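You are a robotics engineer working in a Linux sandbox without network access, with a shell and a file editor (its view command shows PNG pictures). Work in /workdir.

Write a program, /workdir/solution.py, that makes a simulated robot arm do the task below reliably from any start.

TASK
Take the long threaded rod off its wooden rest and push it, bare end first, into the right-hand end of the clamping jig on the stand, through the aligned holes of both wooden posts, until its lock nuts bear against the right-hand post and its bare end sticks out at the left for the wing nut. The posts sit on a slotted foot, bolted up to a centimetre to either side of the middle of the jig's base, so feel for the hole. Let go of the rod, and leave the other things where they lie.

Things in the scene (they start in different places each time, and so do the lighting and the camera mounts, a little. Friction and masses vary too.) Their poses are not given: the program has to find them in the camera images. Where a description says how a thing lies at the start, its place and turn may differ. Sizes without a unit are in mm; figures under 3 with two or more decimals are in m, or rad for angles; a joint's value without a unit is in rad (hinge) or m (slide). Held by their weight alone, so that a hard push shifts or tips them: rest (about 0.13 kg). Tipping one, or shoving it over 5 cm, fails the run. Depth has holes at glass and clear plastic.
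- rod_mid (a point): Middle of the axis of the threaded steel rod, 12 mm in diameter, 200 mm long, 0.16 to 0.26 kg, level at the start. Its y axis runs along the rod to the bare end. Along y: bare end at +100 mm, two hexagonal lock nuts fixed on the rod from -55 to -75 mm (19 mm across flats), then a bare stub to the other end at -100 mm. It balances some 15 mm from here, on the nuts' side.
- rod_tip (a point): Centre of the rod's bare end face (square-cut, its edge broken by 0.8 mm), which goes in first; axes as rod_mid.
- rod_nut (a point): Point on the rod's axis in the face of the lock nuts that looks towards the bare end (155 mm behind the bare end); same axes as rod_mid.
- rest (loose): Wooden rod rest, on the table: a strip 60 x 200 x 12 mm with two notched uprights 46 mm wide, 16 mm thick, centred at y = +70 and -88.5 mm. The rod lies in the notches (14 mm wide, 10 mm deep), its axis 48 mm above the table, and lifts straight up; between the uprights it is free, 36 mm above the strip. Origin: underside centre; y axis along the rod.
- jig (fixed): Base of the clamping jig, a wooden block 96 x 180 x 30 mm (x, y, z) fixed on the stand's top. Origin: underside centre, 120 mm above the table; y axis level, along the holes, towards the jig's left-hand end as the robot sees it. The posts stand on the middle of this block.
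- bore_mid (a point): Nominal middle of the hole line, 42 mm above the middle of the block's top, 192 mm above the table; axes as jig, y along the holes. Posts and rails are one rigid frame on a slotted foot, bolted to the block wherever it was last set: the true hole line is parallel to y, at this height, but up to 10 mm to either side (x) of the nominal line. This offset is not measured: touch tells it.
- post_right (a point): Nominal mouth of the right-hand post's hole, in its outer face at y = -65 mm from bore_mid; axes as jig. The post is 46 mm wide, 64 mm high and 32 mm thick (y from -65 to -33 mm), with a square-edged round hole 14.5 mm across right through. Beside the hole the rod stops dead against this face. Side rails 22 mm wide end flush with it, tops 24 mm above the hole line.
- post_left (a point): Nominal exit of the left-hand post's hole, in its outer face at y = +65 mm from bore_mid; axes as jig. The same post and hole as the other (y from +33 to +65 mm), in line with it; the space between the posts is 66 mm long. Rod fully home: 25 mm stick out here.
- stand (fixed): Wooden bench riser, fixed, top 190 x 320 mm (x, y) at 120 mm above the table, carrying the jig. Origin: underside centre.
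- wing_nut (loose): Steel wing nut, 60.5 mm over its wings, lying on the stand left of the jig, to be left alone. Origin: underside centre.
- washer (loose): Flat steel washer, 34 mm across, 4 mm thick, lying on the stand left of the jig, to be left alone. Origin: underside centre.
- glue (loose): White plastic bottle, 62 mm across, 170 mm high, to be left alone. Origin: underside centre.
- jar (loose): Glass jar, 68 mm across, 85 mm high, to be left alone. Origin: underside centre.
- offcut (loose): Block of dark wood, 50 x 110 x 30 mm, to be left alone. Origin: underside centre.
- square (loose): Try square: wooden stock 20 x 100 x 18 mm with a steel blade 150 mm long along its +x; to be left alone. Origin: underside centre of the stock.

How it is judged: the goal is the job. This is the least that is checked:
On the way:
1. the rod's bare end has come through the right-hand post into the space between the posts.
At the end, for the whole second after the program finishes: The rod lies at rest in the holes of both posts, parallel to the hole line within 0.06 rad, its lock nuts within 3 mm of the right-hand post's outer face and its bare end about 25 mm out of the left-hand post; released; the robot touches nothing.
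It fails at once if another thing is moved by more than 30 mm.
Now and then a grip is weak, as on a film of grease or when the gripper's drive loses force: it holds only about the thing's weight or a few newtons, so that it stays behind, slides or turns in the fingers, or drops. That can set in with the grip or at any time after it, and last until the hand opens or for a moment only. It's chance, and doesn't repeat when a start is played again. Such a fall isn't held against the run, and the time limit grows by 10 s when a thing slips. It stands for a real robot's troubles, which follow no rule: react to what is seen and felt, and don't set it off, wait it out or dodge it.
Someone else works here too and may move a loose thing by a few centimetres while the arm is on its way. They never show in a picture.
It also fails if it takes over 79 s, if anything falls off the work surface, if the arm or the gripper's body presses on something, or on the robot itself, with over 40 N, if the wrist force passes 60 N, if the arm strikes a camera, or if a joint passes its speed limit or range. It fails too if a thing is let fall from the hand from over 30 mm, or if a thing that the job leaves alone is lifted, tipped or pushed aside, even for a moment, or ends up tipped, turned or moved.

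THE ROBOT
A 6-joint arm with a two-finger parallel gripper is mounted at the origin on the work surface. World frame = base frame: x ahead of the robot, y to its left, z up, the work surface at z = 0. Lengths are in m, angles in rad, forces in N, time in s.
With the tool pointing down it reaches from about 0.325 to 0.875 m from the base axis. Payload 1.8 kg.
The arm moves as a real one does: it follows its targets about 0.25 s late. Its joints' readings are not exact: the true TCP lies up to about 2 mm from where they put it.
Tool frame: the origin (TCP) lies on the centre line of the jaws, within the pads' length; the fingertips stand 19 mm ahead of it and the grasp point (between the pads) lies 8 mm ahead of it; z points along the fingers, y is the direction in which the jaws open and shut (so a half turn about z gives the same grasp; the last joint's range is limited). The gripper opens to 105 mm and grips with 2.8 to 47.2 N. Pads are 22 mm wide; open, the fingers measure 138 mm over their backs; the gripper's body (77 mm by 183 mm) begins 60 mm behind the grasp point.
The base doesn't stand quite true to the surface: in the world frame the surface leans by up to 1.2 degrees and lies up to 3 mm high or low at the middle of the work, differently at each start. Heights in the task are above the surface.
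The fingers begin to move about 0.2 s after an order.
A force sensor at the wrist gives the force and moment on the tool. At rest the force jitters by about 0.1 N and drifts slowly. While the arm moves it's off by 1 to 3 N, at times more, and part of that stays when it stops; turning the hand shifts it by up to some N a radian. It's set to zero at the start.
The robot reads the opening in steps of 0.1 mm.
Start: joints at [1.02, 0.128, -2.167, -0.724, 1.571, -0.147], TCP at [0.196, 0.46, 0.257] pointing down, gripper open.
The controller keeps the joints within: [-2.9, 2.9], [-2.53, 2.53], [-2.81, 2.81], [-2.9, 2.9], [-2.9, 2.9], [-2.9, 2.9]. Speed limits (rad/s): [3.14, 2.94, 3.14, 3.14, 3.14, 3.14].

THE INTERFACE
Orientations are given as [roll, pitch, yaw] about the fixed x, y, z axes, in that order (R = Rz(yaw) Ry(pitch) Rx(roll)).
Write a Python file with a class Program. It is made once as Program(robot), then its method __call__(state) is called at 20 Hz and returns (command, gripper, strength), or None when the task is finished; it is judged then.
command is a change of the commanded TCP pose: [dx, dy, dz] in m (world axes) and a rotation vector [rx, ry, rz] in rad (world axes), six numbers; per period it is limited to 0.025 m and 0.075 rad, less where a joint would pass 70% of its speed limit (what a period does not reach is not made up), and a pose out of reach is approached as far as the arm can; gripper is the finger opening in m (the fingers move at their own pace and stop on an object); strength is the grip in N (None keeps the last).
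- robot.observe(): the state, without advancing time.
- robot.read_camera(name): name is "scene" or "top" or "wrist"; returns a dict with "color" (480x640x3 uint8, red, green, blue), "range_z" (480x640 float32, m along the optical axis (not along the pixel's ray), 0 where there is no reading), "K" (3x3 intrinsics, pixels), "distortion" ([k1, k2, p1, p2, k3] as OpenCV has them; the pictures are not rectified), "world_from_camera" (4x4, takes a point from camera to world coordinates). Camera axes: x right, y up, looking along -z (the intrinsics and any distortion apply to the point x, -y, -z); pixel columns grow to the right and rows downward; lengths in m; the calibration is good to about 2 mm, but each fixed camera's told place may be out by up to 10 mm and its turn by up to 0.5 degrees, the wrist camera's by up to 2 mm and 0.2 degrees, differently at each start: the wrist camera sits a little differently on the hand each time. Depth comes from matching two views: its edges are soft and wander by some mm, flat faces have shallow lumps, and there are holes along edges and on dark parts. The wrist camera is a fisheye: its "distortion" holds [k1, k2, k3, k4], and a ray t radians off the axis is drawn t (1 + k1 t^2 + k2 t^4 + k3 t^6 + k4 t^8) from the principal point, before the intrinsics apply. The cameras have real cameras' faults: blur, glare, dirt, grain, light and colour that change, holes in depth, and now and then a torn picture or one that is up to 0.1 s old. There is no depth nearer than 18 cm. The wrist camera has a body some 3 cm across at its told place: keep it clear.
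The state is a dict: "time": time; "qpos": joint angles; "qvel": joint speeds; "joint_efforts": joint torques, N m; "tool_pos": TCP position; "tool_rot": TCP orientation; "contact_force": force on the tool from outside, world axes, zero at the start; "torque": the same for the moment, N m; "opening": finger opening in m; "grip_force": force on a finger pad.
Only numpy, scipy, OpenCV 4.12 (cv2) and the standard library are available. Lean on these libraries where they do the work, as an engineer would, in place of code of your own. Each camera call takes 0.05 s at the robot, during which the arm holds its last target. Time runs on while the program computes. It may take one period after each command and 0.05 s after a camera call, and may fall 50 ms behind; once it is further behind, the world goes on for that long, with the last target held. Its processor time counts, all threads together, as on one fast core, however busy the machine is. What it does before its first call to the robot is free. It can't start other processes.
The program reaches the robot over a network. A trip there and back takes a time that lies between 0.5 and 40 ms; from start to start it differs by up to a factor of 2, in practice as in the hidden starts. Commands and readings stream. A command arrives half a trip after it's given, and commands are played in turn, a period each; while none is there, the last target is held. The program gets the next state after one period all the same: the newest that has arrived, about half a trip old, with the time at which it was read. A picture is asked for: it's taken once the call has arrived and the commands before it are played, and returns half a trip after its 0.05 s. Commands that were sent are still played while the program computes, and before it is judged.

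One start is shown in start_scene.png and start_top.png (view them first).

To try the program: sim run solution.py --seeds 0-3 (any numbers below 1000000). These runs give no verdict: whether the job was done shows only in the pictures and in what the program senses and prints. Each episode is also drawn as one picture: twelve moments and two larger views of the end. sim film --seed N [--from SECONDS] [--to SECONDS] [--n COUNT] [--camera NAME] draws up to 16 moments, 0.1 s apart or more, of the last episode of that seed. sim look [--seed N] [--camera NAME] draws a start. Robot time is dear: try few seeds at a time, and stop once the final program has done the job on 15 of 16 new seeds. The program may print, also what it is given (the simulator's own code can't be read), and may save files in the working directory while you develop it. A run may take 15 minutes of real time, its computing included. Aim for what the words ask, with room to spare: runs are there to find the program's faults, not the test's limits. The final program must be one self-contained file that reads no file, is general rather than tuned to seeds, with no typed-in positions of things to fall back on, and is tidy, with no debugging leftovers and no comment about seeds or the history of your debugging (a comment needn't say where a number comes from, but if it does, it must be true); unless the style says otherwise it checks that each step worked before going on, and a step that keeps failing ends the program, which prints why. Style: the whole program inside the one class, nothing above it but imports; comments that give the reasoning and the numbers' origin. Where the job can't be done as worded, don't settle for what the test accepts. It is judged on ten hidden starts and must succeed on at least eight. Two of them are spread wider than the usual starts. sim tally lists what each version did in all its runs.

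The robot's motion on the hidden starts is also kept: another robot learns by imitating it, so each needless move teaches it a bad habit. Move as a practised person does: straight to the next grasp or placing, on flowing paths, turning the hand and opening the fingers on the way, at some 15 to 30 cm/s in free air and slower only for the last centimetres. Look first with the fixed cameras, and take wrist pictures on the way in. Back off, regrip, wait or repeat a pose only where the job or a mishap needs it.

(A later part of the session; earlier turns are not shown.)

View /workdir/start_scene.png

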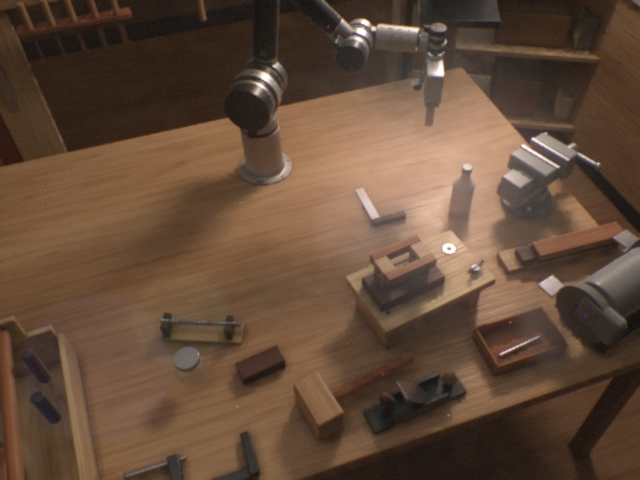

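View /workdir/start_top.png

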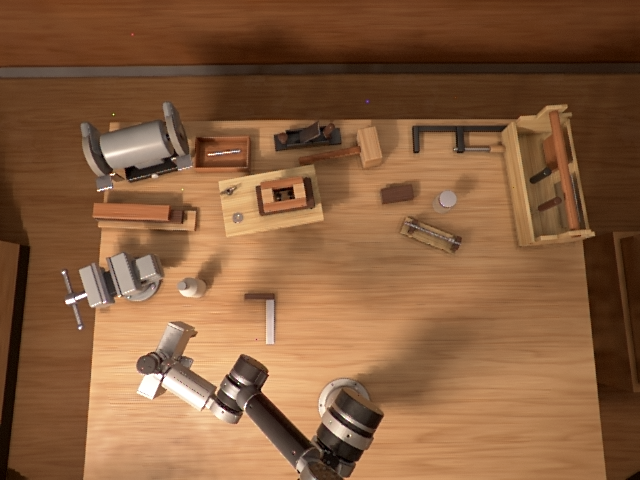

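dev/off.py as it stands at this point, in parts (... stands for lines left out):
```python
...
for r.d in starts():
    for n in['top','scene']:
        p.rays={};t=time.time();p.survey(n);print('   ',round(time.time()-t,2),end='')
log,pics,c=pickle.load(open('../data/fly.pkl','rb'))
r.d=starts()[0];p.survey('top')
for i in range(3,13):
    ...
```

```bash
cd /workdir; cp solution.py dev/v1.py; cat > solution.py <<'E'
import cv2
import numpy as np
from scipy.interpolate import CubicHermiteSpline
from scipy.optimize import least_squares
from scipy.spatial import cKDTree
from scipy.spatial.transform import Rotation
from scipy.stats import siegelslopes


class Program:
    """Threads the rod through both posts of the jig.

    A fixed camera finds jig and rod to about a centimetre. The wrist camera measures the
    posts as the hand passes over them, then the rod on the way down, then the rod in the
    fingers, so that the error of its own mount cancels. The rod is gripped near its balance
    point and fed through both holes under force control. There the fingers reach the post,
    so they slide back behind the lock nuts and push the rod the rest of the way.

    Frames are 4x4 matrices with the task's axes (y along the rod or the holes). A hand pose
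    is [x, y, z, yaw, lean about world x, lean about world y]. "Depth" of the rod is how far
    its bare end is past the right-hand post's outer face. Steps that take time are
    generators, advanced once a period. Sizes of things are the task's figures, in metres.
    """

    PERIOD = 0.05
    UP = np.array([0.0, 0.0, 1.0])
    # The hand's x axis, with the camera, points to the stub. The other way round, the last
    # joint would run out of range at some turns of the rest.
    TOOL_IN_ROD = np.array([[0.0, -1, 0], [-1, 0, 0], [0, 0, -1]])
    GRASP_AHEAD, FINGERTIP, HALF_PAD = 0.008, 0.019, 0.011
    HALF_ROD, RADIUS = 0.100, 0.006
    FACE_Y = -0.065      # right-hand post's outer face in the jig's frame
    SECOND_POST = 0.098  # depth at which the bare end meets the left-hand post
    THREADED = 0.105     # 7 mm into the second hole: the rod stays level when let go
    HOME = 0.155
    GRASP_Y = -0.021     # nearest to the balance point that leaves pads 5 mm off the post
    GRIP = 42.0          # N, close to the gripper's most
    BLOCKED = 7.0        # N; free sliding takes under 3 N
    CREEP = 0.016        # m/s; with the arm's lag, meeting a post then costs under 20 N
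    STEREO = 0.0535      # wrist camera's stereo base, fitted to shadows of the gripped rod

    class Mishap(Exception):
        """The rod is not where it should be; it has to be found and taken again."""

    class Failure(Exception):
        """The job cannot go on."""

    def __init__(self, robot):
        cv2.setNumThreads(1)
        self.robot = robot
        self.rays = {}
        self.aim = None
        self.velocity = np.zeros(6)
        self.trim = np.zeros(3)  # takes out the steady offset of the arm from its target
        self.owed = 0.0          # time lost to a picture, made up over the next periods
        self.opening, self.strength = 0.105, self.GRIP
        self.forces = []
        self.watch, self.next_look = None, 0.0
        self.held = None         # the rod's frame in the hand's
        self.centre = 0.0        # where the camera sees the jaws' centre line, along tool y
        self.job = self.run()

    def __call__(self, state):
        self.sense(state)
        try:
            next(self.job)
        except StopIteration:
            return None
        except self.Failure as reason:
            print("Stopped:", reason)
            return None
        return self.command(), self.opening, self.strength

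    # ------------------------------------------------------------------ the job

    def run(self):
        self.survey()
        yield from self.fly_over_jig()
        for attempt in range(5):
            try:
                if attempt == 0:
                    yield from self.reach_for_rest()
                    yield from self.grip()
                else:
                    yield from self.find_rod()
                    yield from self.reach_for_rod()
                if self.held is not None:
                    yield from self.carry()
                    yield from self.thread()
                    yield from self.slide_behind_nuts()
                yield from self.push_home()
                print("Done: the rod is home.")
                return
            except self.Mishap as what:
                print(f"At {self.now:.1f} s: {what}.")
                yield from self.let_go()
        raise self.Failure("the rod did not get home in five attempts")

    def fly_over_jig(self):
        """Pass along the hole line on the way to the rod, the hand turned as for threading."""
        views, marks = [], [0.115, 0.085, 0.055, 0.025]

        def look():
            found = self.measure_jig(self.look("wrist"))
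            if found is not None:
                views.append(found)

        def watch():
            if marks and self.inside(self.jig, self.pos)[1] < marks[0]:
                marks.pop(0)
                look()

        # 112 mm above the holes, the whole frame is beyond the camera's 18 cm near limit.
        self.opening = 0.075
        along = -0.20 * self.jig[:3, 1]
        yield from self.glide(self.hand_at(self.jig, 0.10, 0.112), along)
        self.watch = watch
        yield from self.glide(self.hand_at(self.jig, -0.05, 0.112), along, speed=0.22)
        self.watch = None
        for _ in range(8):
            if len(views) >= 2:
                local = np.linalg.inv(views[-1]) @ views
                middle = np.median(local, axis=0)
                if np.sum(np.abs(local - middle)[:, [0, 2], 3].max(1) < 0.0006) >= 2:
                    self.jig = self.shifted(views[-1], *middle[:3, 3], middle[1, 0])
                    return
            yield from self.arrive(self.hand_at(self.jig, 0.07, 0.112))
            look()
        raise self.Failure("the wrist camera cannot make out the jig's posts")

    def reach_for_rest(self):
        """Come down on the rod, looking as long as there is depth: the rest may be moved."""
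        last, sure = None, False

        def watch():
            nonlocal last, sure
            offset = self.pos - self.rod[:3, 3]
            if self.now < self.next_look or np.hypot(*offset[:2]) > 0.20 or offset[2] < 0.078:
                return
            found = self.measure_rest(self.look("wrist"), either_way=last is None)
            if found is not None:
                # A late or torn picture looks like a shove, so a change needs a second one.
                sure = any(T is not None and self.apart(T, found) < 0.004 for T in (last, self.rod))
                self.rod, last = found if sure else self.rod, found
            self.next_look = self.now + (0.30 if sure else 0.15)

        def above(height):
            return lambda: self.hand_at(self.rod, self.GRASP_Y, height)

        self.watch = watch
        yield from self.glide(above(0.065), -0.11 * self.UP)
        for _ in range(3):
            if sure:
                self.opening = 0.040
                if (yield from self.descend(above(0.0), lambda: not sure)):
                    self.watch = None
                    return
            self.opening, self.velocity, sure = 0.075, np.zeros(6), False
            yield from self.arrive(above(0.10))
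            yield from self.wait(lambda: sure, 1.0)
            yield from self.glide(above(0.10))
        raise self.Mishap("cannot get at the rod on its rest")

    def descend(self, goal, doubt=lambda: False):
        """The last stretch down, given up on doubt or when the fingers land on something."""
        zero = self.force(4)

        def stop():
            return doubt() or (self.force() - zero)[2] > 8

        yield from self.glide(goal, speed=0.14, until=stop)
        # The fingers need 0.4 s to reach the rod; the arm settles meanwhile.
        yield from self.wait(lambda: stop() or self.pos[2] - self.aim[2] < 0.011, 0.6)
        return not stop()

    def grip(self):
        """Close on the rod; a grip that does not build up its force is taken again."""
        self.strength = self.GRIP
        for _ in range(3):
            self.opening = 0.0
            firm = yield from self.wait(lambda: self.state["grip_force"] > 0.8 * self.GRIP, 0.9)
            if firm or not self.has_rod():
                break
            self.opening = 0.030
            yield from self.wait(lambda: self.state["opening"] > 0.026, 1.0)
        if not self.has_rod():
            raise self.Mishap("the fingers did not close on the rod")
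        # The pads centre and square the rod; height, pitch and reach stay as it lay.
        lying = np.linalg.inv(self.tool) @ self.rod
        self.hold(lying[0, 3], lying[2, 3], -np.arcsin(lying[2, 1]))
        self.usual, self.odd, self.slips, self.droop = [], [], 0, 0.0
        self.aside = np.zeros((2, 3))
        self.zero = self.force(6) - 2.0 * self.UP  # the rod weighs some 2 N
        # Its outline shows only once the background is beyond the camera's near limit.
        self.watch, self.next_look = self.watch_grip, self.now + 0.6

    def carry(self):
        """Bring the rod onto the hole line, already moving along it."""
        if self.in_hole(self.rod):
            yield from self.arrive(self.holding(self.tip()[1]), speed=0.05)
            return
        ends = self.inside(self.jig, self.at(self.rod, y=np.array([-1, 1]) * self.HALF_ROD))
        if ends[:, 1].max() < -0.15:
            # To the right of the stand: up over the 85 mm jar, then straight there.
            rise = max(0.06, 0.108 - self.height(self.rod[:3, 3]))
            yield from self.glide(self.moved(rise * self.rod[:3, 2]), 0.2 * self.UP)
        else:
            # On or beside the stand: draw the rod from under its top, then over the posts.
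            if self.height(self.rod[:3, 3]) < 0.10:
                yield from self.glide(self.moved(0.02 * self.UP), 0.04 * self.UP)
                yield from self.glide(self.moved(0.03 * self.UP - self.covered * self.rod[:3, 1]),
                                      0.08 * self.UP)
            yield from self.glide(self.moved((0.26 - self.height(self.aim[:3])) * self.UP))
            yield from self.glide(self.holding(-0.085) + np.r_[0.06 * self.UP, 0, 0, 0])
        yield from self.glide(lambda: self.holding(-0.055), 0.10 * self.jig[:3, 1])

    def thread(self):
        """Feed the rod through both holes; where it meets a post, feel around for the hole."""
        # Hole, rod and broken edge catch within 2 mm, so a 3 mm lattice leaves no gap.
        # Up and down come first: a rod that turns in the fingers misses that way.
        lattice = [0.003 * np.array([0.87 * i, 0, j + i % 2 / 2])
                   for i in range(-2, 3) for j in range(-3, 3)]
        lattice.sort(key=lambda p: np.hypot(1.5 * p[0], p[2] + 0.0003))
        # How far the rod's middle follows its tip. At the first post the rod is shifted
        # sideways or pitched about the pads; at the second it swings in the first hole.
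        follow = [np.array([1.0, 0, 0.17]), np.array([-0.22, 0, -0.22])]
        tries, slips = [0, 0, 0], self.slips
        while True:
            depth = yield from self.advance()
            if depth > self.THREADED - 0.003:
                return
            if depth > self.reach() - 0.008:
                raise self.Mishap("the rod has to be gripped further back")
            # Joint friction swallows some 6 mm of a reversal under load.
            self.velocity = np.zeros(6)
            yield from self.glide(self.holding(depth - 0.009), speed=0.10)
            yield from self.wait(lambda: self.tip()[1] < depth - 0.002, 0.8)
            self.next_look = self.now
            yield from self.step()
            yield from self.wait(lambda: not self.odd, 1.0)
            if self.slips != slips:
                slips, tries = self.slips, [0, 0, 0]
                self.aside[:] = 0
                yield from self.arrive(self.holding(min(depth, 0.0) - 0.015), speed=0.10)
                continue
            post = 0 if depth < 0.005 else 1 if depth > self.SECOND_POST - 0.006 else 2
            tries[post] += 1
            if tries[post] > (11, 7, 2)[post] or depth < -0.008:
                raise self.Mishap("the rod does not go through")
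            if post < 2:
                move = lattice[tries[post]] - lattice[tries[post] - 1]
                self.aside += [move, follow[post] * move]

    def advance(self):
        """Push along the holes, yielding to side forces; returns the depth where it stopped."""
        axes, slips = self.jig[:3, :3], self.slips
        goal = min(self.THREADED, self.reach() - 0.004)
        depth = (self.aim[:3] - self.holding(0.0)[:3]) @ axes[:, 1]
        speed, give, patience = self.velocity[:3] @ axes[:, 1], np.zeros(3), 0.6
        rezero = self.tip()[1] < -0.008
        if rezero:
            self.zero = self.force(6)
        while True:
            tip, force = self.tip(), (self.force() - self.zero) @ axes
            if force[1] < -self.BLOCKED or tip[1] > goal - 0.0015 or self.slips != slips:
                return tip[1]
            if rezero and tip[1] > -0.007:
                # The sensor's offset depends on the motion: take it just before the post.
                self.zero, rezero, force = self.force(4), False, np.zeros(3)
            face = 0.0 if tip[1] < 0.003 else self.SECOND_POST
            near = abs(tip[1] - face) < 0.008
            if near and force[1] < -1.6:
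                # A weak grip would let the rod slide back at about this force.
                self.next_look = min(self.next_look, self.last_look + 0.2)

            error = (self.aside[0] - tip) * [1, 0, 1]
            side = force * [1, 0, 1]
            load = np.linalg.norm(side)
            if load > 2.0 and not rezero:
                # At most 0.3 mm a period and 3 mm in all: the arm answers 0.25 s late.
                shift = np.clip(give + side / load * min(load - 2.0, 5.0) * 6e-5, -0.003, 0.003) - give
                give += shift
                self.aside += shift
            elif speed < 0.04 and tip[1] < face:
                self.trim += 0.08 * axes @ np.clip(error, -0.0015, 0.0015)

            # Brake at 0.2 m/s^2 to a creep 7 mm before each post.
            limit = min(0.10 if depth < 0 else 0.075,
                        np.sqrt(self.CREEP ** 2 + 0.4 * max(0.0, face - 0.007 - depth)))
            if self.odd:
                limit = min(limit, self.CREEP)
            if tip[1] < face - 0.002 < depth and np.linalg.norm(error) > 0.0011 and patience > 0:
                limit, patience = 0.0, patience - self.PERIOD
            speed = min(limit, speed + 0.02)
            depth += speed * self.tick()
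            if depth > goal + 0.012:
                return tip[1]
            self.aim = self.holding(depth if tip[1] < goal - 0.003 and depth > goal + 0.002
                                    else min(depth, goal))
            self.velocity = np.r_[speed * axes[:, 1], 0, 0, 0]
            yield from self.step()

    def watch_grip(self):
        """Follow the rod in the fingers; take up a small slip, give up on a large one."""
        if not self.has_rod():
            raise self.Mishap("the rod slipped out of the fingers")
        if self.state["grip_force"] < 0.6 * self.GRIP:
            self.next_look = min(self.next_look, self.last_look + 0.2)
        if self.now < self.next_look:
            return
        seen = self.measure_held(self.look("wrist"))
        mid_x, level, pitch = self.grasp
        # Limits are three times the scatter of these readings on a firm grip.
        if (seen is not None and abs(seen[0] - mid_x) < 0.003 and abs(seen[1] - level) < 0.0025
                and abs(seen[1] - level + 0.08 * (seen[2] - pitch)) < 0.0018):
            self.usual.append(seen)
            self.odd, self.next_look = [], self.now + 0.45
            mid_x, _, _, self.centre = np.median(self.usual, axis=0)
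            self.hold(mid_x, level, pitch)
            return
        self.odd.append(seen)
        self.next_look = self.now + 0.10
        self.droop = -seen[2] if seen is not None else self.droop
        if len(self.odd) < 3:
            return
        if self.odd[-1] is None or self.odd[-2] is None:
            if len(self.odd) < 5:
                return
            if self.tip()[1] < 0.025:
                self.droop = np.copysign(np.pi / 2, self.droop if abs(self.droop) > 0.03 else 1.0)
            raise self.Mishap("the rod has swung out of sight in the fingers")
        settled = np.all(np.abs(self.odd[-1] - self.odd[-2])[:3] < [0.0015, 0.0015, 0.02])
        if not settled and len(self.odd) < 4:
            return
        mid_x, level, pitch, self.centre = np.mean(self.odd[-2:], axis=0)
        self.hold(mid_x, level, pitch)
        self.usual, self.odd, self.slips = [], [], self.slips + 1
        if (not settled or self.slips > 2 or abs(pitch) > 0.25 or level > 0.016
                or self.reach() < 0.06 or self.tip()[1] > 0.003):
            raise self.Mishap("the rod has slipped in the fingers")
        print(f"At {self.now:.1f} s: the rod has shifted in the fingers; allowing for it.")

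    def slide_behind_nuts(self):
        """Let the rod lie in the holes and run the fingers back along it, past the nuts."""
        self.watch, self.held, depth = None, None, self.tip()[1]
        self.rod = self.shifted(self.jig, self.aside[1, 0], self.FACE_Y + depth - self.HALF_ROD)
        self.opening = 0.034  # the nuts measure 22 mm over their corners
        yield from self.wait(lambda: self.state["opening"] > 0.014, 1.0)
        yield from self.glide(self.hand_at(self.rod, -0.091), speed=0.2)
        if not (yield from self.wait(lambda: self.inside(self.rod, self.pos)[1] < -0.080, 1.0)):
            raise self.Mishap("the fingers did not get behind the nuts")

    def push_home(self):
        """Push on the nuts with the pads' edges, which needs no grip, and check the result."""
        along = self.jig[:3, 1]
        self.opening = 0.015  # clear of the 12 mm stub, inside the 19 mm nuts
        yield from self.wait(lambda: self.state["opening"] < 0.019, 1.0)
        zero = self.force(3)

        def bears():
            return (self.force() - zero) @ along < -self.BLOCKED

        home = self.shifted(self.jig, self.inside(self.jig, self.rod[:3, 3])[0],
                            self.FACE_Y + self.HOME - self.HALF_ROD)
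        pads = -0.075 - self.HALF_PAD
        creep = self.CREEP * along
        if (home[:3, 3] - self.rod[:3, 3]) @ along > 0.008:
            yield from self.glide(self.hand_at(home, pads - 0.004), creep, speed=0.10, until=bears)
        yield from self.glide(self.hand_at(home, pads + 0.011), creep, speed=1.1 * self.CREEP, until=bears)
        felt = bears() and abs(self.inside(home, self.pos)[1] - pads) < 0.004

        self.opening, self.velocity, self.rod = 0.065, np.zeros(6), home
        yield from self.glide(self.moved(0.080 * self.UP - 0.010 * along), speed=0.25)
        yield from self.wait(lambda: self.aim[2] - self.pos[2] < 0.005, 0.6)
        for _ in range(3):
            rod = self.rod_in_jig(self.cloud(self.look("wrist"), 1))
            if rod is not None and self.depth(rod) > self.HOME - (0.004 if felt else 0.0015):
                return
            yield from self.step()
        raise self.Mishap("the nuts do not bear on the post")

    # ------------------------------------------------------------------ after a mishap

    def let_go(self):
        """Leave the rod where it is supported (in the jig, else on the table) and rise."""
        self.watch, self.velocity = None, np.zeros(6)
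        if self.held is not None:
            self.rod = self.tool @ self.held
            # From 25 mm deep, the first hole holds the rod by itself.
            if self.has_rod() and not (self.in_hole(self.rod) and self.depth(self.rod) > 0.025):
                yield from self.lay_down()
        self.held = None
        self.opening = max(self.opening, 0.030)
        yield from self.wait(lambda: self.state["opening"] > 0.024, 1.0)
        if self.height(self.pos) < 0.25:
            yield from self.glide(self.moved((0.26 - self.height(self.aim[:3])) * self.UP), 0.1 * self.UP)
        self.opening = 0.105

    def lay_down(self):
        """Lay a slipped rod on a clear part of the table: only a fresh grip mends a weak one."""
        def lost():
            return self.state["opening"] < 0.008

        hang = abs(np.sin(self.droop))
        clear = max(0.0, 0.135 + 0.17 * hang - self.height(self.aim[:3])) * self.UP
        back = self.tip()[1] + 0.07
        if back > 0 and self.height(self.pos) < 0.24:
            yield from self.glide(self.moved(-back * self.jig[:3, 1]), speed=0.2, until=lost)
        if clear[2] > 0.01:
            yield from self.glide(self.moved(clear), until=lost)
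        # A hanging rod lands on its low end and is laid over it, in a quarter circle.
        lead = np.copysign(0.17 * hang, self.droop)
        spot = self.clear_spot(self.aim[3] + np.pi, lead)
        yield from self.glide(self.hand_at(spot, lead, self.height(self.aim[:3]) - self.GRASP_AHEAD), until=lost)
        yield from self.glide(self.hand_at(spot, lead, 0.04 + 0.14 * hang), until=lost)
        zero = self.force(4)

        def landed():
            load = np.linalg.norm(self.force() - zero)
            if load > 6:
                self.strength = 8.0  # lets the rod swing level between the pads
            return lost() or load > 25

        yield from self.glide(self.hand_at(spot, 0.55 * lead, 0.04 + 0.11 * hang),
                              -0.08 * hang * (np.sign(lead) * spot[:3, 1] + 0.6 * self.UP),
                              speed=0.15, until=landed)
        yield from self.glide(self.hand_at(spot, 0.0, 0.014), speed=0.12, until=landed)
        yield from self.wait(lambda: landed() or self.pos[2] - self.aim[2] < 0.003, 0.6)
        if not lost() and self.height(self.pos) > 0.045:
            raise self.Failure("the slipped rod cannot be laid down")
        self.rod = self.frame(self.plane, self.pos[:2], self.heading(spot), self.RADIUS)

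    def clear_spot(self, heading, lead):
        """The nearest place in reach with room for the rod, the hand and the lead-in."""
        x, y = self.grid(0.2, 0.5, 0.02)
        spots = np.c_[x.ravel() + 0.5, y.ravel()]
        along = np.array([np.cos(heading), np.sin(heading)])
        strip = np.linspace(min(lead, 0) - 0.09, max(lead, 0) + 0.12, 8)[:, None] * along
        room = self.clutter.query(spots[:, None] + strip)[0].min(1)
        radii = np.linalg.norm([spots, spots + lead * along], axis=2)
        room[(radii.min(0) < 0.37) | (radii.max(0) > 0.75)] = 0
        # The hand's body reaches 92 mm to either side.
        cost = np.linalg.norm(spots + lead * along - self.pos[:2], axis=1) + 20 * np.maximum(0, 0.105 - room)
        return self.frame(self.plane, spots[np.argmin(cost)], heading, 0.0)

    def find_rod(self):
        """Look down from above where the rod was last known to be, then around there."""
        last = self.frame(self.plane, self.rod[:2, 3], self.aim[3] + np.pi, 0.0)
        for x, y in ((0, 0.10), (0, 0.10), (0, -0.08), (0.18, 0.05), (-0.18, 0.05), (0, 0.28)):
            pose = self.hand_at(self.shifted(last, x), y, 0.295)
            radius = np.hypot(*pose[:2])
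            pose[:2] *= np.clip(radius, 0.36, 0.78) / radius
            yield from self.arrive(pose)
            rod = self.spot_rod(self.look("wrist"))
            if rod is not None:
                self.rod = rod
                return
        raise self.Failure("the rod is nowhere to be seen")

    def reach_for_rod(self):
        """Grip the rod however it lies; if it is already threaded, go behind its nuts."""
        self.opening = 0.075
        around = self.points
        if not self.in_hole(self.rod):
            yield from self.arrive(self.hand_at(self.rod, 0.03, max(0.11, 0.25 - self.height(self.rod[:3, 3]))))
            closer = self.spot_rod(self.look("wrist"))
            if closer is not None:
                self.rod, around = closer, np.r_[around, self.points]
        threaded = self.in_hole(self.rod) and self.depth(self.rod) > self.SECOND_POST + 0.003
        for y in (-0.091,) if threaded else (self.GRASP_Y, -0.033, 0.0, 0.025, 0.05):
            lift = self.room_for_hand(around, y)
            if lift is not None:
                break
        else:
            raise self.Failure("there is no room to grip the rod where it lies")
        local = self.inside(self.rod, around)
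        over = local[(np.abs(local[:, 0]) < 0.03) & (np.abs(local[:, 1] - 0.06) < 0.06) & (local[:, 2] > 0.04)]
        self.covered = 0.125 - np.percentile(over[:, 1], 2) if len(over) > 20 else 0.0
        self.opening = 0.032
        top = self.hand_at(self.rod, y, 0.04)
        yield from self.glide(np.r_[top[:2], self.aim[2], top[3:]])
        yield from self.glide(top, -0.06 * self.rod[:3, 2])
        if not (yield from self.descend(self.hand_at(self.rod, y, lift))):
            raise self.Mishap("the fingers landed on something")
        if not threaded:
            yield from self.wait(lambda: self.pos[2] - self.aim[2] < 0.004, 0.4)
            yield from self.grip()

    def room_for_hand(self, points, y):
        """How much higher than usual to grip at y so that the fingertips stay 2.5 mm clear,
        or None if the pads would then miss the rod, or the body or camera is in the way."""
        x, along, up = (self.inside(self.rod, points) - [0, y, 0]).T
        body = (np.abs(x) < 0.097) & (np.abs(along) < 0.044) & (up > 0.055)
        camera = (np.abs(x) < 0.035) & (np.abs(along + 0.07) < 0.03) & (up > 0.115)
        fingers = (np.abs(np.abs(x) - 0.024) < 0.011) & (np.abs(along) < 0.013)
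        floor = np.percentile(up[fingers], 85) if fingers.sum() > 10 else -self.RADIUS
        lift = max(0.0, floor + self.FINGERTIP - self.GRASP_AHEAD + 0.002)
        return lift if lift < 0.0085 and np.sum(body | camera) < 30 else None

    # ------------------------------------------------------------------ hand and rod

    def has_rod(self):
        return 0.008 < self.state["opening"] < 0.015

    def hold(self, mid_x, level, pitch):
        """Set the rod's place in the hand: tool x of its middle, tool z of its axis between
        the pads, and its pitch (bare end up)."""
        self.grasp = mid_x, level, pitch
        self.held = np.eye(4)
        self.held[:3, :3] = Rotation.from_rotvec([0, -pitch, 0]).as_matrix() @ self.TOOL_IN_ROD.T
        self.held[:3, 3] = mid_x, self.centre, level + mid_x * np.tan(pitch)

    def reach(self):
        """Depth at which the fingers, which span 24 mm above the hole, would meet the post."""
        mid_x, _, pitch = self.grasp
        return self.HALF_ROD - mid_x - self.HALF_PAD - max(-0.024 * pitch * -1, -0.011 * pitch)

    def tip(self):
        """The held rod's bare end, from the mouth of the first hole, in the jig's axes."""
        return self.inside(self.jig, self.at(self.tool @ self.held, y=self.HALF_ROD)) - [0, self.FACE_Y, 0]

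    def depth(self, rod):
        return self.inside(self.jig, self.at(rod, y=self.HALF_ROD))[1] - self.FACE_Y

    def in_hole(self, rod):
        depth = self.depth(rod)
        x, _, z = self.inside(self.jig, self.at(rod, y=self.HALF_ROD - depth))
        return 0.003 < depth < self.HOME + 0.01 and np.hypot(x, z) < 0.012

    def height(self, point):
        return point[..., 2] - point[..., :2] @ self.plane[:2] - self.plane[2]

    def hand_at(self, T, y, z=0.0):
        """The hand pose with its grasp point at (0, y, z) of a rod's or the jig's frame."""
        return self.pose(self.at(T, self.centre, y, z + self.GRASP_AHEAD), T[:3, :3] @ self.TOOL_IN_ROD)

    def holding(self, depth):
        """The hand pose that has the rod at this depth, its tip and middle self.aside."""
        x, _, z = (self.aside[0] - self.aside[1]) / self.HALF_ROD
        rot = self.jig[:3, :3] @ Rotation.from_rotvec([z, 0, -x]).as_matrix() @ self.held[:3, :3].T
        middle = self.at(self.jig, *(self.aside[1] + [0, self.FACE_Y + depth - self.HALF_ROD, 0]))
        return self.pose(middle - rot @ self.held[:3, 3], rot)

    def moved(self, offset):
        return self.aim + np.r_[offset, 0, 0, 0]

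    # ------------------------------------------------------------------ motion

    def sense(self, state):
        self.state, self.now = state, state["time"]
        self.pos = np.array(state["tool_pos"])
        self.tool = np.eye(4)
        self.tool[:3] = np.c_[Rotation.from_euler("xyz", state["tool_rot"]).as_matrix(), self.pos]
        self.forces = self.forces[-7:] + [np.array(state["contact_force"])]
        if self.aim is None:
            self.aim = np.r_[self.pos, state["tool_rot"][2], 0, 0]
            self.sent_pos, self.sent_rot = self.pos.copy(), self.rotation(self.aim)
            # The hand stands this far to the side of the plane the arm swings in.
            base = state["qpos"][0]
            self.shoulder = self.pos[1] * np.cos(base) - self.pos[0] * np.sin(base)

    def force(self, periods=1):
        return np.mean(self.forces[-periods:], axis=0)

    def command(self):
        """The step to the aim, kept within a period's limits so that none of it is lost."""
        step = self.aim[:3] + self.trim - self.sent_pos
        turn = Rotation.from_matrix(self.rotation(self.aim) @ self.sent_rot.T).as_rotvec()
        share = 1 / max(1, np.linalg.norm(step) / 0.024, np.linalg.norm(turn) / 0.074)
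        self.sent_pos = self.sent_pos + share * step
        self.sent_rot = Rotation.from_rotvec(share * turn).as_matrix() @ self.sent_rot
        return share * np.r_[step, turn]

    @staticmethod
    def rotation(pose):
        lean = Rotation.from_rotvec([pose[4], pose[5], 0])
        return (lean * Rotation.from_euler("xyz", [np.pi, 0, pose[3]])).as_matrix()

    def pose(self, pos, rot):
        """A hand pose, its yaw unwrapped and clipped to what the last joint can do."""
        axis = np.cross(self.UP, -rot[:, 2])
        size = np.linalg.norm(axis)
        lean = axis * np.arctan2(size, -rot[2, 2]) / max(size, 1e-9)
        x = Rotation.from_rotvec(-lean).apply(rot[:, 0])
        base = np.arctan2(pos[1], pos[0]) - np.arcsin(self.shoulder / max(np.hypot(*pos[:2]), 0.2))
        last_joint = (base - np.arctan2(x[1], x[0]) + np.pi) % (2 * np.pi) - np.pi
        return np.r_[pos, base - np.clip(last_joint, -2.75, 2.75), lean[:2]]

    def step(self):
        """Let a period pass, then attend to whatever is being watched."""
        yield
        if self.watch:
            self.watch()

    def tick(self):
        extra = min(self.owed, self.PERIOD / 2)
        self.owed -= extra
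        return self.PERIOD + extra

    def duration(self, goal, end_velocity, speed):
        """Shortest time for a cubic to the goal within the speed, 0.9 m/s^2, 5 rad/s^2 and
        1.45 rad/s (a period allows 1.5)."""
        T = np.arange(0.15, 7, self.PERIOD)[:, None, None]
        s = np.linspace(0, 1, 11)[:, None]
        v = (6 * s * (1 - s) * (goal - self.aim) / T + (1 - s) * (1 - 3 * s) * self.velocity
             + s * (3 * s - 2) * end_velocity)
        a = np.diff(v, axis=1) * 10 / T
        limits = (v[..., :3], speed), (v[..., 3:], 1.45), (a[..., :3], 0.9), (a[..., 3:], 5.0)
        load = np.max([np.linalg.norm(rate, axis=2).max(1) / most for rate, most in limits], axis=0)
        return T[np.argmax(load <= max(1.0, 1.05 * load.min())), 0, 0]

    def glide(self, goal, end_velocity=(0, 0, 0), speed=0.30, until=lambda: False):
        """Move on a cubic from the present velocity to a pose (or a function giving one)."""
        end_velocity = np.r_[end_velocity, 0, 0, 0]
        target, left = None, 0.0
        while (target is None or left > 0) and not until():
            new = goal() if callable(goal) else goal
            if target is None or np.any(np.abs(new - target) > [0.004] * 3 + [0.03] * 3):
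                left = max(left, self.duration(new, end_velocity, speed))
            target, dt = new, self.tick()
            if left < dt + 0.01:
                self.aim, self.velocity, left = target + end_velocity * (dt - left), end_velocity, 0
            else:
                curve = CubicHermiteSpline([0, left], [self.aim, target], [self.velocity, end_velocity])
                self.aim, self.velocity, left = curve(dt), curve(dt, 1), left - dt
            yield from self.step()

    def arrive(self, goal, speed=0.30):
        """Glide to a pose and let the arm catch up."""
        yield from self.glide(goal, speed=speed)
        yield from self.wait(lambda: np.linalg.norm(self.aim[:3] - self.pos) < 0.003, 0.6)

    def wait(self, done, limit):
        self.velocity, end = np.zeros(6), self.now + limit
        while not done():
            if self.now > end:
                return False
            yield from self.step()
        return True

    # ------------------------------------------------------------------ finding things

    def survey(self):
        """Find jig, rod and clutter with a fixed camera, and the wrist camera on the hand."""
        for name in ("top", "scene", "top", "scene"):
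            view = self.look(name)
            self.plane = self.table(view, np.array([0.45, 0.0]), 0.5)
            if self.plane is None:
                continue
            # The area the hand can reach in front of the robot; the jig's y points left.
            area, half, cell = self.frame(self.plane, (0.60, 0.0), np.pi / 2, 0.0), (0.42, 0.70), 0.005
            jig, jig_fit = self.match(view, self.shifted(area, z=0.215), half, cell, 0.020,
                                      self.frame_shape, np.arange(-45, 46, 5))
            jig, _ = self.match(view, jig, (0.10, 0.11), 0.002, 0.020, self.frame_shape, np.arange(-9, 10, 1.5))
            rod, rod_fit = self.match(view, self.shifted(area, z=0.050), half, cell, 0.022,
                                      self.rest_shape, np.arange(0, 360, 6))
            # True matches score 0.6 and more for the jig, 0.7 and more for the rod.
            if jig_fit > 0.5 and rod_fit > 0.65:
                break
        else:
            raise self.Failure("the fixed cameras do not show both the jig and the rod on its rest")
        self.jig, self.rod = self.shifted(jig, z=-0.023), self.shifted(rod, z=-0.002)
        points = self.cloud(view, 2)
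        self.clutter = cKDTree(points[np.abs(self.height(points)) > 0.012, :2])
        view = self.look("wrist")
        self.sense(self.robot.observe())
        self.mount = np.linalg.inv(self.tool) @ view["world_from_camera"]
        self.owed = 0.0

    def frame_shape(self, x, y, cell):
        """Top of posts and rails (+1) amid things that are lower (-1)."""
        wood = self.box(x, y, 0.045, 0, 0.065, cell) - self.box(x, y, 0.023, 0, 0.033, cell)
        return 2 * wood - self.box(x, y, 0.060, 0, 0.080, cell)

    def rest_shape(self, x, y, cell):
        """Rod, nuts and uprights (+1); the larger area around them counts for less."""
        parts = (0.006, 0, 0.100), (0.0105, -0.065, 0.010), (0.023, 0.070, 0.008), (0.023, -0.0885, 0.008)
        solid = np.max([self.box(x, y, *part, cell) for part in parts], axis=0)
        return 1.4 * solid - 0.4 * self.box(x, y, 0.032, 0, 0.112, cell)

    def measure_jig(self, view):
        """The true hole line: the frame is placed by depth, then by its edges in colour."""
        plane = self.table(view, self.jig[:3, 3], 0.4)
        if plane is None:
            return None
        top = self.frame(plane, self.jig[:2, 3], self.heading(self.jig), 0.216)
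        top, fit = self.match(view, top, (0.11, 0.13), 0.002, 0.010, self.frame_shape, np.arange(-10.5, 11, 1.5))
        if fit < 0.5:
            return None
        # The rails' outer edges, and their inner ones where they lie against the posts.
        lines = np.array([-0.045, -0.023, 0.023, 0.045])
        x, y = np.reshape(np.meshgrid(lines, np.linspace(-0.056, 0.056, 15)), (2, -1))
        x, y = np.array([x, y])[:, (np.abs(x) > 0.03) | (np.abs(y) > 0.038)]
        line = np.searchsorted(lines, x)
        post_x, post_y = np.reshape(np.meshgrid([-0.012, 0, 0.012], [-0.033, 0.033]), (2, -1))
        for _ in range(2):
            across, use = self.edges(view, top, x, y, across_x=True)
            along, _ = self.edges(view, self.shifted(top, z=-0.002), post_x, post_y, across_x=False)
            rails = self.rise(view, self.at(top, np.sign(x) * 0.034, y)[None])[0]
            use &= np.abs(rails) < 0.004
            if use.sum() < 26 or len(set(line[use])) < 4:
                return None
            # Bright wood bleeds into dark, so each edge gets its own offset; their mean is true.
            rows = np.c_[np.eye(4)[line], -y][use]
            mm = least_squares(lambda p: rows @ p - 1000 * across[use], np.zeros(5), lambda p: rows.copy(),
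                               loss="soft_l1", f_scale=0.2, x_scale="jac", max_nfev=20).x
            top = self.shifted(top, mm[:4].mean() / 1000, along.mean(), 0, mm[4] / 1000)
        return self.shifted(top, z=np.median(rails[use]) - 0.024)

    def measure_rest(self, view, either_way):
        """The rod on its rest, within 7 cm and 24 degrees of where it was thought to be."""
        plane = self.table(view, self.rod[:3, 3], 0.3)
        if plane is None:
            return None
        top = self.frame(plane, self.rod[:2, 3], self.heading(self.rod), 0.052)
        top, _ = self.match(view, top, (0.15, 0.20), 0.004, 0.012, self.rest_shape, np.arange(-24, 25, 3))
        fine = (0.05, 0.13), 0.001, 0.012, self.rest_shape, np.arange(-2, 2.1, 0.5)
        top, fit = self.match(view, top, *fine)
        if either_way and fit < 0.8:
            # The uprights' common centre is 9 mm off the rod's middle.
            other, other_fit = self.match(view, self.shifted(top, y=-0.0185, turn=np.pi), *fine)
            if other_fit > max(fit, 0.8):
                top, fit = other, other_fit
        return self.shifted(top, z=-0.004) if fit > 0.5 else None

    def measure_held(self, view):
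        """The rod in the fingers, as (mid_x, level, pitch, centre), or None.

        The stub is too near for depth and leaves a blank in the depth picture. In each row
        the blank's right edge is the rod's outline, and its width is the rod plus its stereo
        shadow, f (D cos(angle) + B) / z - f B / z_behind, which gives the rod's distance z.
        """
        depth, focal, eye = view["range_z"], view["K"][0, 0], self.mount[:3, 3]
        corner = np.array([self.HALF_PAD + 0.002, 0, self.FINGERTIP])
        column, last = (int(round(v)) for v in self.project(view, corner, self.mount)[:2])
        blank = cv2.medianBlur((depth[:last] == 0).astype(np.uint8), 3) > 0
        first = last - np.argmin(blank[::-1, column - 8:column + 4].mean(1) > 0.5)
        rows = np.arange(first + 2, last - 2)
        if len(rows) < 40:
            return None
        right = column + np.argmin(blank[rows, column:], axis=1) - 0.5
        left = column - np.argmin(blank[rows, column::-1], axis=1)
        behind = np.array([depth[rows, left - i] for i in range(5)])
        behind = np.where(behind > 0, behind, behind.max(0))
        rays = self.undistort(view, np.c_[np.r_[right, column], np.r_[rows, first - 0.5]]) @ self.mount[:3, :3].T
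        rays, end_ray = rays[:-1], rays[-1]
        z = (focal * (self.STEREO + 2 * self.RADIUS / np.linalg.norm(rays, axis=1))
             / (right - left - 0.5 + focal * self.STEREO / np.maximum(behind.mean(0), 0.1)))
        x, y, z = (eye + rays * z[:, None]).T

        # Leave out the nuts, which bulge by 7 pixels, and rows with a step in the background.
        bulge = right - np.polyval(siegelslopes(right[::2], rows[::2]), rows)
        bare = cv2.erode((bulge < np.percentile(bulge, 25) + 2.5).astype(np.uint8), np.ones((5, 1))).ravel() > 0
        bare &= (np.ptp(behind, axis=0) < 0.004) & (behind.max(0) > 0)
        if bare.sum() < 30:
            return None
        bare &= np.abs(z - np.polyval(siegelslopes(z[bare], x[bare]), x)) < 0.002
        if bare.sum() < 25 or np.ptp(x[bare]) < 0.02:
            return None
        slope, level = np.polyfit(x[bare], z[bare], 1)
        pitch = np.arctan(slope)
        end = eye + end_ray * (level + slope * eye[0] - eye[2]) / (end_ray[2] - slope * end_ray[0])
        # Seen at a slant, the rim of the end face stands out beyond its centre.
        rim = self.RADIUS * abs(np.tan(np.arctan2(end_ray[0], end_ray[2]) + pitch))
        mid_x = end[0] - (self.HALF_ROD + rim) * np.cos(pitch)
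        return np.array([mid_x, level, pitch, np.median(y[bare]) - self.RADIUS])

    def spot_rod(self, view):
        """The rod wherever it lies: in the jig, or as a thin straight ridge with nuts."""
        plane = self.table(view, self.pos, 0.4)
        self.plane = self.plane if plane is None else plane
        points = self.cloud(view, 1)
        self.points = points = points[np.abs(points[:, :2] - self.pos[:2]).max(1) < 0.42]
        rod = self.rod_in_jig(points)
        if rod is not None:
            return rod
        cell, corner = 0.002, self.pos[:2] - 0.42
        relief = np.zeros((421, 421), np.float32)
        col, row = ((points[:, :2] - corner) / cell).astype(int).T
        np.maximum.at(relief, (row, col), self.height(points))
        relief = cv2.morphologyEx(relief, cv2.MORPH_CLOSE, np.ones((3, 3)))
        disc = cv2.getStructuringElement(cv2.MORPH_ELLIPSE, (13, 13))  # just wider than the nuts
        ridges = (cv2.morphologyEx(relief, cv2.MORPH_TOPHAT, disc) > 0.008).astype(np.uint8)
        lines = cv2.HoughLinesP(ridges, 1, np.pi / 180, 30, minLineLength=35, maxLineGap=5)
        if lines is None:
            return None
        points = points[cv2.dilate(ridges, np.ones((9, 9)))[row, col] > 0]
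        ends = (lines.reshape(-1, 2, 2) + 0.5) * cell + corner
        ends = ends[np.argsort(np.linalg.norm(ends.mean(1) - self.rod[:2, 3], axis=1))[:40]]
        found = [fit for fit in (self.trace_rod(points, *pair) for pair in ends) if fit is not None]
        return max(found, key=lambda fit: fit[0])[1] if found else None

    def trace_rod(self, points, a, b):
        """Follow a ridge from a to b; (length seen, frame) if it is the rod, else None."""
        T = self.frame(self.plane, (a + b) / 2, np.arctan2(*(b - a)[::-1]), 0.0)
        points = points[np.abs(self.inside(T, points)[:, 0]) < 0.04]
        step, count = 0.004, 120
        along = (np.arange(count) + 0.5 - count / 2) * step
        run = np.abs(along) < np.linalg.norm(b - a) / 2
        for turn in range(4):
            x, y, z = self.inside(T, points).T
            index = np.floor(y / step + count / 2).astype(int)
            near = (index >= 0) & (index < count) & ((np.abs(z + 0.0005 - 0.001) < 0.0055) | (turn == 0))
            core = near & (np.abs(x) < (0.008 if turn < 2 else 0.004))
            crest = np.full(count, -1.0)
            np.maximum.at(crest, index[core], z[core])
            if turn:
                # The unbroken stretch through the middle, bridging gaps of up to 12 mm.
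                joined = cv2.morphologyEx((crest > -1).astype(np.uint8), cv2.MORPH_CLOSE, np.ones((5, 1)))
                pieces = cv2.connectedComponents(joined)[1].ravel()
                run = (pieces == pieces[count // 2]) & (pieces > 0)
            use = run & (crest > -1)
            if use.sum() < 15:
                return None
            rise = siegelslopes(crest[use], along[use])
            top = near & (np.abs(x) < 0.012) & run[index % count] & (z > np.polyval(rise, y) - 0.004)
            drift = np.polyfit(y[top], x[top], 1)
            T = self.shifted(T, drift[1], 0, rise[1], -np.arctan(drift[0]))
            T[:3, :3] = T[:3, :3] @ Rotation.from_rotvec([np.arctan(rise[0]), 0, 0]).as_matrix()
        # The nuts stand 3.5 to 5 mm proud for 20 mm, their middle 35 mm from the stub's end.
        proud = np.convolve(np.where(use, crest - np.polyval(rise, along), 0), np.ones(5) / 5, "same")
        nuts = along[np.argmax(proud)]
        low, high = np.percentile(y[top], [0.2, 99.8])
        sign, end = (1, low) if nuts - low < high - nuts else (-1, high)
        if not (0.0018 < proud.max() < 0.007 and abs(abs(nuts - end) - 0.035) < 0.009
                and 0.11 < high - low < 0.212 and np.median(np.abs(x[top])) < 0.0042):
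            return None
        # The highest of a slice's noisy points overstates the crest; take their median.
        bare = top & (np.abs(x) < 0.0025) & (np.abs(y - nuts) > 0.014)
        axis = np.median((z - np.polyval(rise, y))[bare]) - self.RADIUS if bare.any() else -self.RADIUS
        return high - low, self.shifted(T, 0, end + sign * self.HALF_ROD, axis, (1 - sign) * np.pi / 2)

    def rod_in_jig(self, points):
        """The rod if it sticks out of the first hole: from the mouth to the stub's end."""
        x, y, z = (self.inside(self.jig, points) - [0, self.FACE_Y, 0]).T
        # A cone from the mouth that stays above the jig's base, 42 mm below the holes.
        cone = (y < -0.005) & (y > -0.205) & (np.abs(x) < 0.011 - 0.08 * y) & (z < 0.016) & (z > 0.27 * y - 0.004)
        x, y, z = x[cone], y[cone], z[cone]
        if len(y) < 60:
            return None
        crest = self.RADIUS - 0.002  # mean height of the visible half, lying in the hole
        pitch, yaw = np.median((z - crest) / y), np.median(x / y)
        on = (np.abs(z - crest - pitch * y) < 0.007) & (np.abs(x - yaw * y) < 0.012)
        if on.sum() < 60 or on.mean() < 0.7:
            return None
        end = np.sort(y[on])[5]
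        stub = on & (y < end + 0.020)
        if end > -0.038 or stub.sum() < 30 or np.percentile(y[on], 98) < max(end + 0.015, -0.06):
            return None
        mouth = np.array([0, self.FACE_Y, -0.001])
        along = mouth - [np.median(x[stub]), self.FACE_Y + end + 0.010, np.median(z[stub]) - 0.005]
        along /= np.linalg.norm(along)
        if end > -0.1:
            along = np.array([0.0, 1, 0])  # through both holes, which keep it straight
        across = np.cross(along, self.UP) / np.hypot(*along[:2])
        T = np.eye(4)
        T[:3] = np.c_[across, along, np.cross(across, along), mouth + (self.HALF_ROD + end / along[1]) * along]
        return self.jig @ T

    # ------------------------------------------------------------------ pictures

    def look(self, name):
        view = self.robot.read_camera(name)
        self.owed, self.last_look = self.PERIOD, self.now
        return dict(view, name=name, distortion=np.array(view["distortion"], float))

    @staticmethod
    def undistort(view, pixels):
        """Rays through pixels, in camera axes, of unit length along the optical axis."""
        lens = cv2.fisheye if view["name"] == "wrist" else cv2
        flat = lens.undistortPoints(pixels.reshape(-1, 1, 2).astype(float), view["K"], view["distortion"])[:, 0]
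        return np.c_[flat[:, 0], -flat[:, 1], -np.ones(len(flat))]

    @staticmethod
    def project(view, points, camera):
        """Column, row and distance along the optical axis. OpenCV's models, written out:
        its projectPoints also builds Jacobians, which takes too long for a period."""
        x, y, ahead = np.moveaxis((points - camera[:3, 3]) @ camera[:3, :3] * [1, -1, -1], -1, 0)
        ahead = np.maximum(ahead, 1e-3)
        x, y, k, K = x / ahead, y / ahead, view["distortion"], view["K"]
        r2 = x * x + y * y + 1e-12
        if view["name"] == "wrist":
            angle = np.arctan(np.sqrt(r2))
            scale = angle * np.polyval([k[3], k[2], k[1], k[0], 1], angle ** 2) / np.sqrt(r2)
            u, v = x * scale, y * scale
        else:
            scale = np.polyval([k[4], k[1], k[0], 1], np.minimum(r2, 1.5))
            u = x * scale + 2 * k[2] * x * y + k[3] * (r2 + 2 * x * x)
            v = y * scale + 2 * k[3] * x * y + k[2] * (r2 + 2 * y * y)
        return np.float32(K[0, 0] * u + K[0, 2]), np.float32(K[1, 1] * v + K[1, 2]), ahead

    def cloud(self, view, step):
        """World points of every step-th pixel that has depth."""
        depth, camera = view["range_z"][::step, ::step], view["world_from_camera"]
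        key = view["name"], step
        if key not in self.rays:
            pixels = np.dstack(np.meshgrid(np.arange(depth.shape[1]), np.arange(depth.shape[0]))) * step
            self.rays[key] = self.undistort(view, pixels).reshape(*depth.shape, 3)
        seen = depth > 0
        return (self.rays[key][seen] * depth[seen, None]) @ camera[:3, :3].T + camera[:3, 3]

    def rise(self, view, points):
        """How much higher than each point the surface on its ray is; NaN without depth."""
        camera = view["world_from_camera"]
        u, v, ahead = self.project(view, points, camera)
        depth = cv2.remap(view["range_z"], u, v, cv2.INTER_NEAREST)
        return np.where(depth > 0, (camera[2, 3] - points[..., 2]) * (1 - depth / ahead), np.nan)

    def table(self, view, centre, reach):
        """The table near a point as (a, b, c) of z = a x + b y + c, or None."""
        points = self.cloud(view, 6)
        points = points[np.linalg.norm(points[:, :2] - centre[:2], axis=1) < reach]
        rows = np.c_[points[:, :2], np.ones(len(points))]
        on = np.abs(points[:, 2]) < 0.035  # the table's lean plus a fixed camera's error
        for band in (0.015, 0.008, 0.005, 0.003):
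            if on.sum() < 200:
                return None
            plane = np.linalg.lstsq(rows[on], points[on, 2], rcond=None)[0]
            on = np.abs(points[:, 2] - rows @ plane) < band
        return plane

    def match(self, view, T, half, cell, band, shape, degrees):
        """Slide and turn a shape over a map of what lies in T's x-y plane, to within a band.
        Returns the best frame and its fit, 1 at most."""
        rise = self.rise(view, self.at(T, *self.grid(*half, cell)))
        seen = np.nan_to_num(np.clip(2 - 2 * np.abs(rise) / band, -1, 1)).astype(np.float32)
        x, y = self.grid(0.12, 0.12, 0.004)
        x, y = x[shape(x, y, 0.004) != 0], y[shape(x, y, 0.004) != 0]
        turns = np.radians(degrees)
        c, s = np.cos(turns)[:, None], np.sin(turns)[:, None]
        x, y = self.grid(np.max(c * x - s * y) + 0.002, np.max(s * x + c * y) + 0.002, cell)
        found = []
        for turn, c, s in zip(turns, c, s):
            template = shape(c * x + s * y, c * y - s * x, cell).astype(np.float32)
            scores = cv2.matchTemplate(seen, template, cv2.TM_CCORR)
            _, best, _, place = cv2.minMaxLoc(scores)
            offset = (place - (np.array(scores.shape[::-1]) - 1) / 2) * cell
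            found.append((best / np.abs(template).sum(), *offset, turn))
        fit, x, y, turn = max(found)
        return self.shifted(T, x, y, 0, turn), fit

    def edges(self, view, T, x, y, across_x):
        """Offsets of the colour edges within 3 mm of points of T's plane, and which are clear."""
        across, along = np.arange(-14, 15) * 0.00025, np.linspace(-0.004, 0.004, 9)[:, None]
        dx, dy = (across, along) if across_x else (along, across)
        points = self.at(T, x[:, None, None] + dx, y[:, None, None] + dy).reshape(-1, len(across), 3)
        u, v, _ = self.project(view, points, view["world_from_camera"])
        profile = cv2.remap(view["color"], u, v, cv2.INTER_LINEAR).reshape(len(x), len(along), -1, 3).mean(1)
        slope = np.linalg.norm(profile[:, 4:] - profile[:, :-4], axis=2)
        peak = slope.max(1)
        weight = np.maximum(slope - 0.7 * peak[:, None], 0) + 1e-9
        clear = (np.abs(slope.argmax(1) - 12) < 11) & (peak > 4)
        return weight @ across[2:-2] / weight.sum(1), clear

    # ------------------------------------------------------------------ frames

    @staticmethod
    def frame(plane, xy, heading, height):
        """A frame parallel to the table and a height above it, its y axis on a heading."""
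        y = np.array([np.cos(heading), np.sin(heading)])
        y, z = np.r_[y, plane[:2] @ y], np.r_[-plane[:2], 1.0]
        y, z = y / np.linalg.norm(y), z / np.linalg.norm(z)
        T = np.eye(4)
        T[:3] = np.c_[np.cross(y, z), y, z, np.r_[xy, plane @ np.r_[xy, 1] + height]]
        return T

    @staticmethod
    def shifted(T, x=0.0, y=0.0, z=0.0, turn=0.0):
        c, s = np.cos(turn), np.sin(turn)
        return T @ np.array([[c, -s, 0, x], [s, c, 0, y], [0, 0, 1, z], [0, 0, 0, 1]])

    @staticmethod
    def at(T, x=0.0, y=0.0, z=0.0):
        return np.stack(np.broadcast_arrays(x, y, z), -1) @ T[:3, :3].T + T[:3, 3]

    @staticmethod
    def inside(T, points):
        return (points - T[:3, 3]) @ T[:3, :3]

    @staticmethod
    def heading(T):
        return np.arctan2(T[1, 1], T[0, 1])

    def apart(self, A, B):
        """The larger distance between like ends of two rod frames."""
        ends = np.array([-1, 1]) * self.HALF_ROD
        return np.linalg.norm(self.at(A, y=ends) - self.at(B, y=ends), axis=1).max()

    @staticmethod
    def grid(half_x, half_y, cell):
        nx, ny = round(half_x / cell), round(half_y / cell)
        return np.meshgrid(np.arange(-nx, nx + 1) * cell, np.arange(-ny, ny + 1) * cell)

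    @staticmethod
    def box(x, y, half_x, mid_y, half_y, cell):
        """How much of each cell a rectangle covers."""
        return (np.clip((half_x - np.abs(x)) / cell + 0.5, 0, 1)
                * np.clip((half_y - np.abs(y - mid_y)) / cell + 0.5, 0, 1))
E
sed -i 's/max(-0.024 \* pitch \* -1, -0.011 \* pitch)/max(0.024 * pitch, -0.011 * pitch)/; s/np.abs(z + 0.0005 - 0.001) < 0.0055/np.abs(z - 0.0005) < 0.0055/' solution.py
cat > dev/off.py <<'E'
from lib import *
import sys,time;sys.path.insert(0,'/workdir')
import solution
class R:
    def read_camera(s,n): return dict(s.d[n])
    def observe(s): return s.d['st']
r=R()
for r.d in starts()[:12]:
    p=solution.Program(r);p.sense(r.d['st']);t=time.time();p.survey();print(p.jig[:3,3],p.heading(p.jig).round(3),p.rod[:3,3],p.heading(p.rod).round(3),round(time.time()-t,2),p.shoulder)
log,pics,c=pickle.load(open('../data/fly.pkl','rb'))
r.d=starts()[0];p=solution.Program(r);p.sense(r.d['st']);p.survey()
def show(T): return None if T is None else (T[:3,3].round(4),p.heading(T).round(3),T[2,1].round(4))
for i in range(3,13):
    r.d={'wrist':pics[i]};t=time.time();print(i,show(p.measure_jig(p.look('wrist'))),round(time.time()-t,3))
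for i in range(10,19):
    r.d={'wrist':pics[i]};t=time.time();print(i,show(p.measure_rest(p.look('wrist'),True)),round(time.time()-t,3))
    p.sense(pics[i]['st']);t=time.time();print('   spot',show(p.spot_rod(p.look('wrist'))),round(time.time()-t,3))
for i in range(21,30):
    r.d={'wrist':pics[i]};t=time.time();print(i,p.measure_held(p.look('wrist')),round(time.time()-t,3))
    p.sense(pics[i]['st']);t=time.time();print('   spot',show(p.spot_rod(p.look('wrist'))),round(time.time()-t,3))
E
cd dev; OMP_NUM_THREADS=1 python3 off.py
```

```text
[0.5097 0.1004 0.1976] 1.422 [ 0.545  -0.3456  0.0476] 1.571 0.17 0.07310191357381027
[0.6577 0.0802 0.2038] 1.274 [ 0.4796 -0.3007  0.0525] 1.571 0.15 0.07309725064223205
[0.6195 0.0402 0.196 ] 1.492 [ 0.4142 -0.245   0.0485] 1.675 0.15 0.07310908544781511
[0.4991 0.0869 0.1929] 1.771 [ 0.5659 -0.3503  0.0449] 1.571 0.15 0.07310416968764658
[0.5709 0.2409 0.1852] 1.335 [ 0.5657 -0.3399  0.0424] 1.885 0.15 0.07310485154785898
[0.5092 0.0504 0.1955] 1.457 [ 0.5805 -0.2599  0.0516] 2.409 0.15 0.07309632225432139
[0.55   0.2595 0.1911] 1.37 [ 0.5501 -0.3158  0.0367] 2.409 0.15 0.07310596818822657
[0.532  0.0901 0.1972] 1.518 [ 0.5043 -0.4107  0.0452] 1.361 0.15 0.07310420816579738
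[0.6015 0.0734 0.1925] 1.684 [ 0.4903 -0.2699  0.0499] 1.78 0.15 0.07310842876404994
[0.6601 0.1124 0.1896] 1.518 [ 0.5458 -0.1557  0.0437] 2.409 0.16 0.07310717307199549
[0.5137 0.0039 0.1943] 1.806 [ 0.5356 -0.3896  0.053 ] 2.199 0.16 0.07309607259117262
[0.606  0.1593 0.19  ] 1.283 [ 0.5349 -0.3696  0.0507] 0.733 0.16 0.07310488235382206
3 (array([0.5057, 0.1018, 0.195 ]), np.float64(1.417), np.float64(0.0147)) 0.037
4 (array([0.5057, 0.1021, 0.1949]), np.float64(1.419), np.float64(0.0147)) 0.034
5 (array([0.5055, 0.102 , 0.1955]), np.float64(1.421), np.float64(0.0146)) 0.035
6 (array([0.506 , 0.1025, 0.1946]), np.float64(1.419), np.float64(0.0143)) 0.035
7 (array([0.5059, 0.1021, 0.1948]), np.float64(1.419), np.float64(0.0145)) 0.036
8 (array([0.5057, 0.1017, 0.1948]), np.float64(1.419), np.float64(0.0148)) 0.034
9 (array([0.5057, 0.1017, 0.195 ]), np.float64(1.418), np.float64(0.0147)) 0.035
10 (array([0.5057, 0.1024, 0.195 ]), np.float64(1.418), np.float64(0.0148)) 0.04
11 None 0.025
12 None 0.025
10 None 0.077
   spot None 0.142
11 (array([ 0.5431, -0.3437,  0.0454]), np.float64(1.606), np.float64(0.0145)) 0.071
   spot None 0.109
12 (array([ 0.5431, -0.3467,  0.0457]), np.float64(1.597), np.float64(0.0148)) 0.045
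   spot (array([ 0.5425, -0.3458,  0.0445]), np.float64(1.596), np.float64(0.0177)) 0.118
13 (array([ 0.5421, -0.3465,  0.0459]), np.float64(1.597), np.float64(0.0145)) 0.044
   spot (array([ 0.5422, -0.3449,  0.045 ]), np.float64(1.598), np.float64(0.0123)) 0.101
14 (array([ 0.5429, -0.3477,  0.0461]), np.float64(1.588), np.float64(0.0144)) 0.045
   spot (array([ 0.5424, -0.3459,  0.0451]), np.float64(1.59), np.float64(0.0101)) 0.109
15 (array([ 0.542 , -0.3495,  0.0459]), np.float64(1.597), np.float64(0.0141)) 0.044
   spot (array([ 0.5423, -0.3471,  0.0452]), np.float64(1.59), np.float64(0.0098)) 0.142
16 (array([ 0.542 , -0.3495,  0.0457]), np.float64(1.597), np.float64(0.0141)) 0.071
   spot (array([ 0.542 , -0.3482,  0.0448]), np.float64(1.609), np.float64(0.0138)) 0.193
17 (array([ 0.542 , -0.3495,  0.0457]), np.float64(1.597), np.float64(0.014)) 0.067
   spot (array([ 0.5423, -0.3477,  0.0447]), np.float64(1.587), np.float64(0.0071)) 0.145
18 (array([ 0.5419, -0.3505,  0.0455]), np.float64(1.588), np.float64(0.014)) 0.068
   spot (array([ 0.8727, -0.4871,  0.0094]), np.float64(1.576), np.float64(-0.001)) 0.156
21 [-0.013   0.011   0.0123  0.0008] 0.002
   spot None 0.074
22 [-0.0131  0.01    0.0131  0.0005] 0.002
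   spot None 0.114
23 [-0.0131  0.0096  0.0192  0.0006] 0.002
   spot None 0.117
24 [-0.0131  0.01    0.0149  0.0004] 0.002
   spot None 0.061
25 [-0.0131  0.0098  0.0141  0.0005] 0.002
   spot None 0.061
26 [-0.0131  0.0098  0.0169  0.0003] 0.002
   spot None 0.072
27 [-0.0125  0.0099  0.0222  0.0009] 0.002
   spot None 0.076
28 [-0.0125  0.01    0.0205  0.0008] 0.002
   spot None 0.075
29 [-0.0125  0.0098  0.0225  0.0009] 0.002
   spot None 0.081
```

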